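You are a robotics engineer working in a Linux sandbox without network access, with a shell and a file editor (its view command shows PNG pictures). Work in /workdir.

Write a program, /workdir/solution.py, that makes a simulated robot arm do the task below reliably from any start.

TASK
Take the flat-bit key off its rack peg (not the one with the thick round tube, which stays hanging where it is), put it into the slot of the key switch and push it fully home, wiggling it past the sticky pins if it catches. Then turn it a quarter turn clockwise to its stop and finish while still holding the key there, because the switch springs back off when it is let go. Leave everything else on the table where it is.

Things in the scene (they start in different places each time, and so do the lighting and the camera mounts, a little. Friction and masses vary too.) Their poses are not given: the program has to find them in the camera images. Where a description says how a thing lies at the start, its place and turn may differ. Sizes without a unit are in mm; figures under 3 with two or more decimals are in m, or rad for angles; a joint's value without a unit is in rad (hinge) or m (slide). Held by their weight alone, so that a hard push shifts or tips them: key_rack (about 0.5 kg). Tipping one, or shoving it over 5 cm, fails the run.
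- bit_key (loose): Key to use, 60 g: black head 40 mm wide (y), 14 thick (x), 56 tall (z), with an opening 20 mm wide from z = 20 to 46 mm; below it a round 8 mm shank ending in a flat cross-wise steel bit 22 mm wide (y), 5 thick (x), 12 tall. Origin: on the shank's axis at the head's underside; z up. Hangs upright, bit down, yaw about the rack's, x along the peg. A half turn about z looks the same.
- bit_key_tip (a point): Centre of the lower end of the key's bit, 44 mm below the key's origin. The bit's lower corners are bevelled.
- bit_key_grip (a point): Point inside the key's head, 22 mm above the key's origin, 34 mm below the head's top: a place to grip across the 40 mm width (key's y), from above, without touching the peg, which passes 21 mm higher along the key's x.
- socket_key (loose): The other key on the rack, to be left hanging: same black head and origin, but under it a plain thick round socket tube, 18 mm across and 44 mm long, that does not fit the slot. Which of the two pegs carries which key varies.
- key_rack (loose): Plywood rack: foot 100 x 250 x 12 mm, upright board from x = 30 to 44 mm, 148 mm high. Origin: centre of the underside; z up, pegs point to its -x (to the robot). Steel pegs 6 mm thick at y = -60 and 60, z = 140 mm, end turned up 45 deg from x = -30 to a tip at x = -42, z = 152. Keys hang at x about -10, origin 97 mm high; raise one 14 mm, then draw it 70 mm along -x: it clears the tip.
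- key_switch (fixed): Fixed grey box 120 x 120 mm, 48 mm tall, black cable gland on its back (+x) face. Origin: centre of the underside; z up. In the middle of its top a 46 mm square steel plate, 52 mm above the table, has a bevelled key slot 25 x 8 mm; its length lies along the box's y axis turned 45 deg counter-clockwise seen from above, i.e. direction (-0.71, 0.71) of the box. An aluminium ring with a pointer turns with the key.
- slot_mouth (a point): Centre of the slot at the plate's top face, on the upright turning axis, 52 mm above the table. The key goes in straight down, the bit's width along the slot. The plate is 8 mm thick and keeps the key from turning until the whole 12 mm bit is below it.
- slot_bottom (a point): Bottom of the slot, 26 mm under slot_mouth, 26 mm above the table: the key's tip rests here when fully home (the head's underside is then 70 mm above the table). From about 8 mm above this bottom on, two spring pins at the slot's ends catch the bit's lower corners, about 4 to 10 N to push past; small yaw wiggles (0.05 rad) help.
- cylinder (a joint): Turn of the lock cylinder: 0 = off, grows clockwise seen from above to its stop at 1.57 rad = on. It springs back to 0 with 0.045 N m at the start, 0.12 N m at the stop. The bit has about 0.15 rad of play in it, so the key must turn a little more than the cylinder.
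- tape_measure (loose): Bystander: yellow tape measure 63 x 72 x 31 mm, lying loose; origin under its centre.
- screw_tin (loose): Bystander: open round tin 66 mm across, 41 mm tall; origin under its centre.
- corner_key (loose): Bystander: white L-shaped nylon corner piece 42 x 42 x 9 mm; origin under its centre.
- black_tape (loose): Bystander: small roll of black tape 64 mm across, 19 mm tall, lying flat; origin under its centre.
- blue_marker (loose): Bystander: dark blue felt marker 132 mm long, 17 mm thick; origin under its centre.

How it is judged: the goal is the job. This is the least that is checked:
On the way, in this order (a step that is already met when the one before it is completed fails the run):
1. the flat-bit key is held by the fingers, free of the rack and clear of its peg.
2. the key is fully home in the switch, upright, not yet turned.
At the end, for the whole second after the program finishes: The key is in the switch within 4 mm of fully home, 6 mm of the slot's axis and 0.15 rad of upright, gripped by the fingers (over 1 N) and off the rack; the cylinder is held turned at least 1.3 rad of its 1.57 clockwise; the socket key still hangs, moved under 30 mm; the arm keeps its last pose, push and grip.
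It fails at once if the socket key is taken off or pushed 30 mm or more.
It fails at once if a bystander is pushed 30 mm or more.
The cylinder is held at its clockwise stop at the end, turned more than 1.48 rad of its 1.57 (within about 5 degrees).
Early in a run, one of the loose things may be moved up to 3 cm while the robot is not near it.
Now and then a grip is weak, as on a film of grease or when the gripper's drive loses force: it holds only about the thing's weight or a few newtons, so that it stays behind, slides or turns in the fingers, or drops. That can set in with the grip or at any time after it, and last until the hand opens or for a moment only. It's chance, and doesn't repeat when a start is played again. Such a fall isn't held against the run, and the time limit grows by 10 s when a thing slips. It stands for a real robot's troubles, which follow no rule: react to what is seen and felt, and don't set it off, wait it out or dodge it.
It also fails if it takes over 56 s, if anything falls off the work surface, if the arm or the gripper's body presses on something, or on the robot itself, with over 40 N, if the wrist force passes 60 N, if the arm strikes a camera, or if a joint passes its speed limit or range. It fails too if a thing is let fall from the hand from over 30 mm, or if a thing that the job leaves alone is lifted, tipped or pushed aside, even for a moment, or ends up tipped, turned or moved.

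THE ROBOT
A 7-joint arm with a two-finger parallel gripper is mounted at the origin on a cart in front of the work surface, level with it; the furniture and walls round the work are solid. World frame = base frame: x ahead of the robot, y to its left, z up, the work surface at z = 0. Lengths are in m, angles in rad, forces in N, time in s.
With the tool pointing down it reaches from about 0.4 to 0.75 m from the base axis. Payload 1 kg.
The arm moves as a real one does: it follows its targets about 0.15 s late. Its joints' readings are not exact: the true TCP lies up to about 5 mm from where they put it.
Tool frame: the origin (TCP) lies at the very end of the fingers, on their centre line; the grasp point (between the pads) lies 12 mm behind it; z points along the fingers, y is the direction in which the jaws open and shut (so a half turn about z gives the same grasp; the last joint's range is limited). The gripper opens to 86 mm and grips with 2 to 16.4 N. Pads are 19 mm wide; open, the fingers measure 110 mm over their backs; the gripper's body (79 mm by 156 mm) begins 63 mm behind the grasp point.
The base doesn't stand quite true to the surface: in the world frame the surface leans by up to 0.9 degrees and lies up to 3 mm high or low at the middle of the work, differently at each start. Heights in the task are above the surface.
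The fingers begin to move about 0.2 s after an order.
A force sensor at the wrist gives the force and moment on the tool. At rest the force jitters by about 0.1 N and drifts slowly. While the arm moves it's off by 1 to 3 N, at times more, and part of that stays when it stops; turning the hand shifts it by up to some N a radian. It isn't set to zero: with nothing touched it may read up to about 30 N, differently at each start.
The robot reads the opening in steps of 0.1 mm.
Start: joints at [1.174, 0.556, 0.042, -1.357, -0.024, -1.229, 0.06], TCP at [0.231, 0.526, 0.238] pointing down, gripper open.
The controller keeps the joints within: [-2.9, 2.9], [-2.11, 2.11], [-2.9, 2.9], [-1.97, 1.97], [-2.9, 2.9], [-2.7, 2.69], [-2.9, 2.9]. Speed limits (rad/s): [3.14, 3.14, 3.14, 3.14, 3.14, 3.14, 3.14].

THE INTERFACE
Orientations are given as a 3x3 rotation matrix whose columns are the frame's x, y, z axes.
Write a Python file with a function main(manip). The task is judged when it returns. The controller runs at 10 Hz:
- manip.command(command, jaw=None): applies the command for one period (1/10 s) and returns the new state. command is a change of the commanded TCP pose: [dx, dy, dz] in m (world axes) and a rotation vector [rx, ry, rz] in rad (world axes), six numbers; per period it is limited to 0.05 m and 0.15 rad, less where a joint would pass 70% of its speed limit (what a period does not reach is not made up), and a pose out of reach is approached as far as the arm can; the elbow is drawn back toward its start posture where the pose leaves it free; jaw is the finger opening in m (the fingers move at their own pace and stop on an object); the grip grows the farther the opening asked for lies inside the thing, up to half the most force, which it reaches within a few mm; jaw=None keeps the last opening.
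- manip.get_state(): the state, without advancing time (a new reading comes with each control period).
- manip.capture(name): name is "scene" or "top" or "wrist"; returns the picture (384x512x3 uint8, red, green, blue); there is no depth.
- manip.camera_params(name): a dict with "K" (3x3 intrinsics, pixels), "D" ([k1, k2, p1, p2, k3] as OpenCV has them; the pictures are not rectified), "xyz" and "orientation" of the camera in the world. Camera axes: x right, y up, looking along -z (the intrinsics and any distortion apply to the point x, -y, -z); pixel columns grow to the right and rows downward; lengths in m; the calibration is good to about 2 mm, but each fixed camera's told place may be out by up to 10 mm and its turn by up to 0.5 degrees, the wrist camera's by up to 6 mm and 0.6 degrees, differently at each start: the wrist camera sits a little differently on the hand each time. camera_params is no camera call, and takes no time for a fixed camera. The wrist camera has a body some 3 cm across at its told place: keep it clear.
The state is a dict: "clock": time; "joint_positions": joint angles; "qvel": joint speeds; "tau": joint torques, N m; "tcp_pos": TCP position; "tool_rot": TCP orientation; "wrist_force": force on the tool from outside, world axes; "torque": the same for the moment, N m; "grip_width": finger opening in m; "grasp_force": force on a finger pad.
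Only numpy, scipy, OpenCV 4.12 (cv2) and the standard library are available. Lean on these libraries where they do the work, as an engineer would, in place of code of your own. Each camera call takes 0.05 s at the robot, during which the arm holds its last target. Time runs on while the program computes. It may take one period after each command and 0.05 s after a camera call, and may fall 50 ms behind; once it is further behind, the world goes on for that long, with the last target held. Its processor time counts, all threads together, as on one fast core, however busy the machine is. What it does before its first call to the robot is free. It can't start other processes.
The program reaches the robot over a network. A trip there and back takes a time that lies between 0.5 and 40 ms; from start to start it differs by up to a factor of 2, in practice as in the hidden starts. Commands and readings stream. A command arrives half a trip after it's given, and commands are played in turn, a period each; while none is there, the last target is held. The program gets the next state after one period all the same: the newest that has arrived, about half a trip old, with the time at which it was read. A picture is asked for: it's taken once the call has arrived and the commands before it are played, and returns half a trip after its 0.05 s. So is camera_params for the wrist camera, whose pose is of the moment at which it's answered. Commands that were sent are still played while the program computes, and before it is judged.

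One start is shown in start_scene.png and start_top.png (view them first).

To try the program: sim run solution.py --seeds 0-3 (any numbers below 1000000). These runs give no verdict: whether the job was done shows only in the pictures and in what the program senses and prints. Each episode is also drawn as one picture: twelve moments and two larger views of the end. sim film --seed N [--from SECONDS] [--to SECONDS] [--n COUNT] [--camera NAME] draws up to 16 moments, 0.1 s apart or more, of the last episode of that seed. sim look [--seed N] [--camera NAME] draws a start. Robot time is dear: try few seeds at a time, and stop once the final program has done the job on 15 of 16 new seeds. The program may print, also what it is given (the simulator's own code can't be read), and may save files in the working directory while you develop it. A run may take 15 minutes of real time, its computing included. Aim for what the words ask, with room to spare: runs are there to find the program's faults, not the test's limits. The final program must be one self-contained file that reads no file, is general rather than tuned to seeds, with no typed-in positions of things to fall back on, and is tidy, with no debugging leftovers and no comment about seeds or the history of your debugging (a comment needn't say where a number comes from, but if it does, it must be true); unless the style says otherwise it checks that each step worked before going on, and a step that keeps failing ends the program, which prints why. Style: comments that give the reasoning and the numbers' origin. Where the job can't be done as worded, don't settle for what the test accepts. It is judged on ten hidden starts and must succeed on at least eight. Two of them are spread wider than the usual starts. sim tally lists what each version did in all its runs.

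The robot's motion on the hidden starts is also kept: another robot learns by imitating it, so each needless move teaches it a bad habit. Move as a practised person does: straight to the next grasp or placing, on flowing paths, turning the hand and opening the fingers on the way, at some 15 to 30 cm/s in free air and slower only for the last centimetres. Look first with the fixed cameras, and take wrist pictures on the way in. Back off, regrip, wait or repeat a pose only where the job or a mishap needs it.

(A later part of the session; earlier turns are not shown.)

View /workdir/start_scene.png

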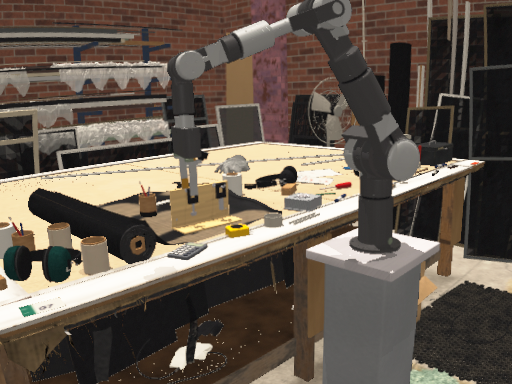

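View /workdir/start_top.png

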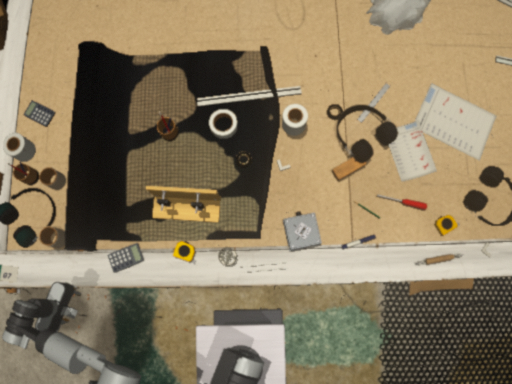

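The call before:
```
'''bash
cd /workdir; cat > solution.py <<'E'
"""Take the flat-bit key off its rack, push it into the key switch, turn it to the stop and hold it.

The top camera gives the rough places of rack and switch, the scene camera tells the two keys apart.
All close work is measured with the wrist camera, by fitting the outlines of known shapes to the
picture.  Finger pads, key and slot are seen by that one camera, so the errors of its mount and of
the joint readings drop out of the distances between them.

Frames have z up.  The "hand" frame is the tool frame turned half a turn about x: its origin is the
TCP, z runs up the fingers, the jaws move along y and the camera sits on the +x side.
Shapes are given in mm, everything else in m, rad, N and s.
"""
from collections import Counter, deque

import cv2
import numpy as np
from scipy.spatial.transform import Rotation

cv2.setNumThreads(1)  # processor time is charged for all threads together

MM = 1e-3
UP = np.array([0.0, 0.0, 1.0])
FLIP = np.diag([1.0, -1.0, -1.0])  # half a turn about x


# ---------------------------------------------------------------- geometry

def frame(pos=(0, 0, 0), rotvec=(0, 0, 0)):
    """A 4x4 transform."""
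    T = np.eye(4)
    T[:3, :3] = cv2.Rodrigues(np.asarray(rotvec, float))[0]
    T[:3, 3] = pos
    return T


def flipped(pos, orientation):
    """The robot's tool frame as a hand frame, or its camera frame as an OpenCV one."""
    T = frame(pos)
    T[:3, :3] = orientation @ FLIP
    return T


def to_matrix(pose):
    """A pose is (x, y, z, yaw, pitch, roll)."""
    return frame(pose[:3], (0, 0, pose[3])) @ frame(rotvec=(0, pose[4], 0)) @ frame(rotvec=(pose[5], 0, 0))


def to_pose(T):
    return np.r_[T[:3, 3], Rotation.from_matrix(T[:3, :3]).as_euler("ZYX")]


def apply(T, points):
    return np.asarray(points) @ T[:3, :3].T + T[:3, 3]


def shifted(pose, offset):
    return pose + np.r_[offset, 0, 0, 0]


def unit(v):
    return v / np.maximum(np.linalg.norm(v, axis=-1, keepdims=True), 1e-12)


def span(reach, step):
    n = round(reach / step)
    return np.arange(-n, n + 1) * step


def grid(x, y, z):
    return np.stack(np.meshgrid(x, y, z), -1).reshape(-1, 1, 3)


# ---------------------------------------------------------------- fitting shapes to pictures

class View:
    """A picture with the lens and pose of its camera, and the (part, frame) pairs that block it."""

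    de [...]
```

```text
seed 3: ran (14.24 s, 0.14 s of it while the program computed)
  peaks (forces smoothed over 0.04 s; joint_speed as a share of its limit): {'wrist_N': 12.8, 'joint_speed': 0.33}
  printed:
    top [0.57 0.21 0.   0.07] [ 0.59 -0.07  0.    0.63] ev -0.56 0.22
    0.29 > reach
       2.23 rack True 0.83 [572.86 224.05  -4.73  45.82] key [565.32 162.88 103.93  39.85] ev -1.62 0.04
    2.52 > grip
       3.09 rack True 0.84 [574.   222.51  -4.93  39.31] key [566.   161.38 103.57  42.38] ev -3.07 0.02
    4.09 > unhook
       4.86 held 0.97 [  1.31   0.02 -12.16  -0.17 -16.7    2.73] 0.0
    5.36 > carry
       6.62 held 1.0 [  1.29   0.04 -12.18   1.63 -15.23   2.91] 0.0
       6.62 switch True 0.9 [590.22 -65.4   -4.22 619.26] (array([ 7.88, 40.14, 34.07]), np.float64(0.116)) 0.02
    6.83 > insert
       7.50 held 1.0 [  1.33   0.07 -12.19   0.28 -15.54   3.32] 0.0
       7.50 switch True 0.91 [590.95 -67.    -4.33 624.67] (array([ 3.36,  0.94, 21.86]), np.float64(0.003)) 0.01
    8.30 > push
       10.27 held 1.0 [  1.32   0.1  -12.14  -1.65 -15.51   4.28] 0.0
       10.27 switch True 0.84 [591.42 -66.99  -4.56 624.95] (array([  0.52,  -0.18, -25.33]), np.float64(0.003)) 0.0
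    10.27 > turn
       12.93 held 1.0 [  1.04   0.05 -12.13  10.42 -14.93   5.48] 0.0
       12.93 switch True 0.93 [591.67 -66.63  -4.67 626.39] (array([ -0.15,  -0.48, -25.03]), np.float64(1.729)) 0.0
    12.9 s: the key is held at the stop, turned 1.73 rad
seed 3 drawn, picture: /workdir/pics/film_19_3.png
seed 11: ran (16.18 s, 0.12 s of it while the program computed)
  peaks (forces smoothed over 0.04 s; joint_speed as a share of its limit): {'wrist_N': 13.25, 'joint_speed': 0.33}
  printed:
    top [ 0.51  0.27  0.   -0.26] [ 0.44 -0.35  0.    0.91] ev 0.59 0.19
    0.25 > reach
       1.68 rack True 0.68 [ 529.28  274.12   -8.02 -275.28] key [ 534.35  332.96  101.48 -302.34] ev 1.25 0.04
    2.18 > grip
       2.75 rack True 0.81 [ 526.78  273.39  -10.98 -288.36] key [ 530.93  335.87   97.35 -296.78] ev 2.64 0.02
    3.85 > unhook
       4.62 held 0.97 [  1.5   -0.18  -5.3   -6.22  -0.66 -17.98] 0.02
    5.12 > carry
       8.38 held 0.98 [  1.76  -0.45  -4.97   1.6   -1.02 -24.95] 0.0
       8.38 switch True 0.85 [ 452.75 -350.87   -3.27  898.82] (array([28.94, 37.32, 35.54]), np.float64(0.066)) 0.01
    8.68 > insert
       9.34 held 0.99 [  1.7   -0.52  -5.07  -0.53  -1.32 -26.71] 0.0
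       9.34 switch True 0.97 [ 452.58 -350.96   -4.08  895.57] (array([-0.13, -0.92, 22.9 ]), np.float64(-0.003)) 0.0
    10.24 > push
       12.21 held 0.99 [  1.86  -0.42  -4.9   -0.39  -8.92 -22.66] 0.0
       12.21 switch True 0.93 [ 452.55 -350.84   -4.41  895.47] (array([  0.63,  -0.72, -24.8 ]), np.float64(-0.0)) 0.01
    12.21 > turn
       14.88 held 1.0 [  1.19  -0.28  -5.16  19.34  10.16 -15.58] 0.0
       14.88 switch True 0.96 [ 451.95 -350.73   -4.01  897.06] (array([ -0.04,  -0.33, -25.34]), np.float64(1.721)) 0.0
    14.9 s: the key is held at the stop, turned 1.72 rad
seed 11 drawn, picture: /workdir/pics/film_20_11.png
6.06 carry  tip [ 38.35 164.73  16.75] turn 0.396 F [-0.02  0.01 -0.74] Mz -0.010 err [ 6.7 36.8 -3.1] trim [-0.4  0.6 -0.8] w 40.0 8.2
6.16 carry  tip [ 33.98 141.    21.06] turn 0.341 F [ 0.08 -0.   -1.5 ] Mz -0.016 err [ 7.7 36.1 -0.6] trim [-0.3  0.6 -0.7] w 40.0 8.2
6.26 carry  tip [ 28.76 117.88  24.03] turn 0.287 F [ 0.1  -0.04 -0.92] Mz -0.017 err [ 7.7 34.7  0.6] trim [-0.3  0.6 -1. ] w 40.0 8.2
6.36 carry  tip [22.87 95.74 25.53] turn 0.235 F [ 0.01 -0.01 -1.97] Mz -0.019 err [ 6.6 31.7  0.6] trim [-0.3  0.6 -1.3] w 40.0 8.2
6.46 carry  tip [17.73 75.33 26.82] turn 0.187 F [ 0.06 -0.12 -1.25] Mz -0.026 err [ 5.4 27.   0.7] trim [-0.2  0.6 -1.6] w 40.0 8.2
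6.56 carry  tip [13.17 57.86 27.78] turn 0.146 F [ 0.04 -0.04 -1.12] Mz -0.024 err [ 4.  21.8  0.6] trim [-0.1  0.6 -2. ] w 40.0 8.2
6.72 carry  tip [ 4.64 30.19 34.45] turn 0.095 F [-0.3  -0.16 -1.6 ] Mz -0.024 err [ 0.5 11.8  1.1] trim [-0.   0.5 -2.4] w 40.0 8.2
6.83 carry  tip [ 6.26 24.86 33.85] turn 0.068 F [ 0.41  0.14 -1.94] Mz -0.034 err [ 3.8 14.   0.9] trim [ 0.4  0.2 -2.7] w 40.0 8.2
6.92 insert tip [ 3.61 16.29 32.97] turn 0.047 F [-0.01  0.01 -1.28] Mz -0.025 err [ 2.5 11.1  1.4] trim [ 0.1  0.3 -2.8] w 40.0 8.2
7.03 insert tip [ 1.98  8.45 31.59] turn 0.029 F [ 0.03 -0.11 -1.5 ] Mz -0.033 err [1.7 6.7 1.9] trim [ 0.1  0.2 -2.6] w 40.0 8.2
7.12 insert tip [ 1.32  4.31 28.88] turn 0.015 F [ 0.05 -0.02 -2.32] Mz -0.030 err [1.4 3.9 1.5] trim [ 0.1  0.2 -2.4] w 40.0 8.2
7.22 insert tip [ 0.05  1.75 26.5 ] turn 0.006 F [ 0.06 -0.06 -1.54] Mz -0.027 err [0.3 1.6 1.5] trim [-0.2  0.1 -1.8] w 40.0 8.2
7.33 insert tip [-0.09  0.85 24.33] turn 0.001 F [-0.04  0.02 -1.36] Mz -0.028 err [0.1 0.7 1.8] trim [-0.  -0.  -1.3] w 40.0 8.2
7.42 insert tip [ 1.91  0.11 22.84] turn -0.003 F [ 0.07  0.09 -1.41] Mz -0.030 err [1.9 0.  2.8] trim [-0.1 -0.1 -0.8] w 40.0 8.2
7.60 insert tip [ 3.9   0.14 20.82] turn 0.003 F [ 0.01  0.04 -1.15] Mz -0.033 err [ 3.2 -1.6  3.2] trim [-1.  -0.1 -0.7] w 40.0 8.2
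7.70 insert tip [ 2.29 -1.27 19.52] turn 0.005 F [ 0.1  -0.01 -1.1 ] Mz -0.038 err [ 1.7 -2.7  4.4] trim [-1.9  0.6 -1. ] w 40.0 8.2
7.80 insert tip [-0.97 -1.11 16.24] turn 0.009 F [-0.07  0.02 -1.2 ] Mz -0.039 err [-1.2 -2.3  3.6] trim [-1.9  1.6 -1.1] w 40.0 8.2
7.90 insert tip [-1.52  0.08 13.34] turn 0.008 F [ 0.05  0.05 -0.62] Mz -0.037 err [-1.6 -0.8  3.1] trim [-1.1  2.1 -0.8] w 40.0 8.2
8.00 insert tip [-0.72  1.25 10.85] turn 0.005 F [ 0.02  0.09 -1.25] Mz -0.026 err [-0.8  0.6  3.1] trim [-0.6  2.2 -0.6] w 40.0 8.2
8.10 insert tip [-0.15  1.64  8.51] turn 0.003 F [ 0.02  0.06 -1.31] Mz -0.034 err [-0.2  1.1  3.2] trim [-0.7  2.  -0.4] w 40.0 8.2
8.20 insert tip [-0.    1.53  6.2 ] turn 0.002 F [ 0.08  0.08 -1.52] Mz -0.040 err [-0.   1.1  3.4] trim [-0.6  1.7 -0.3] w 40.0 8.2
8.30 insert tip [-0.03  1.26  3.83] turn 0.001 F [ 0.04  0.04 -0.66] Mz -0.037 err [-0.   0.9  3.6] trim [-0.6  1.4 -0.2] w 40.0 8.2
8.40 push   tip [-0.04  0.95  1.46] turn 0.001 F [-0.01 -0.05  0.15] Mz -0.001 err [-0.1  0.6  3.1] trim [-0.6  1.3 -0.1] w 40.0 8.2
8.50 push   tip [-0.07  0.78 -0.65] turn 0.001 F [-0.03  0.02 -0.14] Mz 0.014 err [-0.1  0.4  2.9] trim [-0.6  1.1 -0.1] w 40.0 8.2
8.60 push   tip [ 0.03  0.56 -2.5 ] turn 0.001 F [ 0.04  0.02 -0.09] Mz 0.009 err [-0.   0.2  3. ] trim [-0.5  1.  -0.1] w 40.0 8.2
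8.70 push   tip [ 0.06  0.49 -4.47] turn 0.001 F [-0.03  0.03 -0.09] Mz 0.006 err [-0.   0.2  3. ] trim [-0.5  1.  -0.1] w 40.0 8.2
8.80 push   tip [ 0.06  0.41 -6.42] turn 0.001 F [ 0.02 -0.   -0.06] Mz 0.002 err [-0.   0.1  3. ] trim [-0.6  1.  -0.1] w 40.0 8.2
8.90 push   tip [ 0.05  0.38 -8.41] turn 0.001 F [-0.05  0.01 -0.4 ] Mz 0.010 err [-0.   0.1  3. ] trim [-0.5  0.9 -0.1] w 40.0 8.2
9.00 push   tip [ 0.13  0.29 -9.93] turn 0.001 F [-0.36  0.62  2.63] Mz 0.006 err [ 0.1 -0.   3.5] trim [-0.5  0.9 -0.1] w 40.0 8.2
9.10 push   tip [  0.65  -0.03 -12.09] turn 0.001 F [ 0.37 -0.12 -0.23] Mz 0.005 err [ 0.6 -0.3  2.8] trim [-0.6  0.9 -0.1] w 40.0 8.2
9.20 push   tip [  0.61   0.68 -14.27] turn 0.001 F [ 0.57  0.05 -0.08] Mz 0.006 err [0.6 0.3 2.7] trim [-0.6  0.9 -0.1] w 40.0 8.2
9.30 push   tip [  0.64   0.39 -15.91] turn 0.001 F [0.83 0.01 0.48] Mz 0.013 err [0.5 0.1 3. ] trim [-0.6  0.9 -0.1] w 40.0 8.2
9.40 push   tip [  0.67  -0.11 -17.61] turn 0.001 F [ 0.8  -0.46  0.67] Mz 0.016 err [ 0.4 -0.4  3.2] trim [-0.6  0.9 -0.1] w 40.0 8.2
9.50 push   tip [  0.73  -0.27 -18.25] turn 0.001 F [0.25 0.97 6.26] Mz -0.003 err [ 0.4 -0.4  4.4] trim [-0.6  0.9 -0.1] w 40.0 8.2
9.60 push   tip [  0.76  -0.84 -19.61] turn 0.001 F [0.12 0.9  6.86] Mz 0.016 err [ 0.3 -1.1  4. ] trim [-0.6  0.9 -0.1] w 40.0 8.2
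9.70 push   tip [  0.79  -0.71 -21.38] turn 0.001 F [0.27 0.48 5.16] Mz 0.006 err [ 0.3 -1.1  3.2] trim [-0.6  0.9 -0.1] w 40.0 8.2
9.80 push   tip [  0.8   -0.47 -23.17] turn 0.002 F [0.52 0.04 4.5 ] Mz -0.005 err [ 0.3 -0.9  2.5] trim [-0.6  0.9 -0.1] w 40.0 8.2
9.90 push   tip [  0.82  -0.47 -24.28] turn 0.001 F [ 0.45 -0.09  5.19] Mz 0.001 err [ 0.3 -0.9  2.7] trim [-0.6  0.9 -0.1] w 40.0 8.2
10.00 push   tip [  0.81  -0.48 -25.42] turn 0.001 F [ 0.46 -0.12  5.52] Mz 0.000 err [ 0.3 -0.9  2.7] trim [-0.6  0.9 -0.1] w 40.0 8.2
10.10 push   tip [  0.84  -0.5  -25.6 ] turn 0.001 F [-0.13  1.16 10.84] Mz 0.013 err [ 0.3 -0.9  3.7] trim [-0.6  0.9 -0.1] w 40.0 8.2
10.20 push   tip [  0.88  -0.5  -25.62] turn 0.001 F [-0.45  1.98 13.89] Mz 0.005 err [ 0.3 -0.9  2. ] trim [-0.6  0.9 -0.1] w 40.0 8.2
10.37 turn   tip [  0.55  -0.19 -25.33] turn 0.003 F [-0.31  1.7  13.  ] Mz 0.015 err [ 0.3 -1.1  1.2] trim [-0.6  0.9 -0.1] w 40.0 8.2
10.47 turn   tip [  0.58  -0.17 -25.29] turn 0.009 F [-0.07  1.11 12.04] Mz 0.020 err [ 0.4 -1.2  0.4] trim [-0.6  0.9 -0.1] w 40.0 8.2
10.57 turn   tip [  0.45  -0.15 -25.29] turn 0.037 F [ 1.22 -0.56  8.81] Mz 0.041 err [ 0.1 -1.2 -0.3] trim [-0.6  0.9 -0.1] w 40.0 8.2
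10.67 turn   tip [  0.42   0.01 -25.25] turn 0.093 F [ 1.84 -1.56  5.77] Mz 0.048 err [-0.  -1.1 -0.8] trim [-0.6  0.9 -0.1] w 40.0 8.2
10.77 turn   tip [  0.42   0.21 -25.24] turn 0.175 F [ 1.92 -1.83  4.25] Mz 0.090 err [-0.3 -0.7 -1. ] trim [-0.6  0.9 -0.1] w 40.0 8.2
10.87 turn   tip [  0.37   0.34 -25.2 ] turn 0.275 F [ 1.93 -1.79  4.35] Mz 0.089 err [-0.7 -0.5 -1. ] trim [-0.6  0.9 -0.1] w 40.0 8.2
10.97 turn   tip [  0.42   0.48 -25.2 ] turn 0.382 F [ 1.8  -1.55  5.01] Mz 0.119 err [-0.9 -0.1 -1.1] trim [-0.6  0.9 -0.1] w 40.0 8.2
11.07 turn   tip [  0.52   0.61 -25.19] turn 0.491 F [ 1.61 -1.28  4.66] Mz 0.119 err [-1.1  0.2 -1.3] trim [-0.6  0.9 -0.1] w 40.0 8.2
11.17 turn   tip [  0.6    0.73 -25.2 ] turn 0.600 F [ 1.51 -0.99  4.67] Mz 0.142 err [-1.2  0.4 -1.4] trim [-0.6  0.9 -0.1] w 40.0 8.2
11.27 turn   tip [  0.76   0.9  -25.15] turn 0.708 F [ 1.39 -0.82  4.67] Mz 0.208 err [-1.2  0.7 -1.5] trim [-0.6  0.9 -0.1] w 40.0 8.2
11.37 turn   tip [  0.88   0.98 -25.15] turn 0.817 F [ 1.44 -0.63  5.81] Mz 0.243 err [-1.3  0.9 -1.6] trim [-0.6  0.9 -0.1] w 40.0 8.2
11.47 turn   tip [  1.     1.06 -25.15] turn 0.928 F [ 1.38 -0.61  5.05] Mz 0.199 err [-1.3  1.1 -1.9] trim [-0.6  0.9 -0.1] w 40.0 8.2
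11.57 turn   tip [  1.14   1.07 -25.12] turn 1.039 F [ 1.56 -0.53  5.42] Mz 0.183 err [-1.2  1.2 -2. ] trim [-0.6  0.9 -0.1] w 40.0 8.2
11.67 turn   tip [  1.28   1.12 -25.12] turn 1.149 F [ 1.54 -0.6   3.77] Mz 0.176 err [-1.2  1.4 -2.2] trim [-0.6  0.9 -0.1] w 40.0 8.2
11.77 turn   tip [  1.37   1.11 -25.09] turn 1.259 F [ 1.44 -0.69  3.79] Mz 0.185 err [-1.2  1.5 -2.2] trim [-0.6  0.9 -0.1] w 40.0 8.2
11.87 turn   tip [  1.52   1.15 -25.1 ] turn 1.364 F [ 1.57 -0.66  3.11] Mz 0.192 err [-1.2  1.6 -2.3] trim [-0.6  0.9 -0.1] w 40.0 8.2
11.97 turn   tip [  1.65   1.11 -25.07] turn 1.458 F [ 1.54 -0.63  3.38] Mz 0.205 err [-1.2  1.7 -2.3] trim [-0.6  0.9 -0.1] w 40.0 8.2
12.07 turn   tip [  1.73   1.09 -25.07] turn 1.532 F [ 1.51 -0.56  3.6 ] Mz 0.190 err [-1.2  1.8 -2.3] trim [-0.6  0.9 -0.1] w 40.0 8.2
12.17 turn   tip [  1.76   1.07 -25.06] turn 1.586 F [ 1.39 -0.51  4.04] Mz 0.211 err [-1.3  1.9 -2.4] trim [-0.6  0.9 -0.1] w 40.0 8.2
12.27 turn   tip [  1.79   1.05 -25.05] turn 1.624 F [ 1.53 -0.55  4.27] Mz 0.207 err [-1.4  2.  -2.4] trim [-0.6  0.9 -0.1] w 40.0 8.2
12.37 turn   tip [  1.84   1.06 -25.06] turn 1.656 F [ 1.69 -0.47  3.71] Mz 0.201 err [-1.4  2.1 -2.5] trim [-0.6  0.9 -0.1] w 40.0 8.2
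12.47 turn   tip [  1.83   1.02 -25.07] turn 1.684 F [ 1.45 -0.34  4.77] Mz 0.210 err [-1.5  2.2 -2.6] trim [-0.6  0.9 -0.1] w 40.0 8.2
12.57 turn   tip [  1.82   0.93 -25.1 ] turn 1.709 F [1.27 0.62 8.66] Mz 0.227 err [-1.6  2.2 -2.8] trim [-0.6  0.9 -0.1] w 40.0 8.2
12.67 turn   tip [  1.74   0.82 -25.13] turn 1.728 F [0.56 0.66 8.92] Mz 0.416 err [-1.7  1.9 -3.3] trim [-0.6  0.9 -0.1] w 40.0 8.2
12.77 turn   tip [  1.64   0.69 -25.16] turn 1.746 F [-0.11  0.36  6.23] Mz 0.496 err [-1.8  1.8 -3.3] trim [-0.6  0.9 -0.1] w 40.0 8.2
12.87 turn   tip [  1.65   0.65 -25.14] turn 1.743 F [-0.94  0.89  5.07] Mz 0.398 err [-1.8  1.7 -3.3] trim [-0.6  0.9 -0.1] w 40.0 8.2
```

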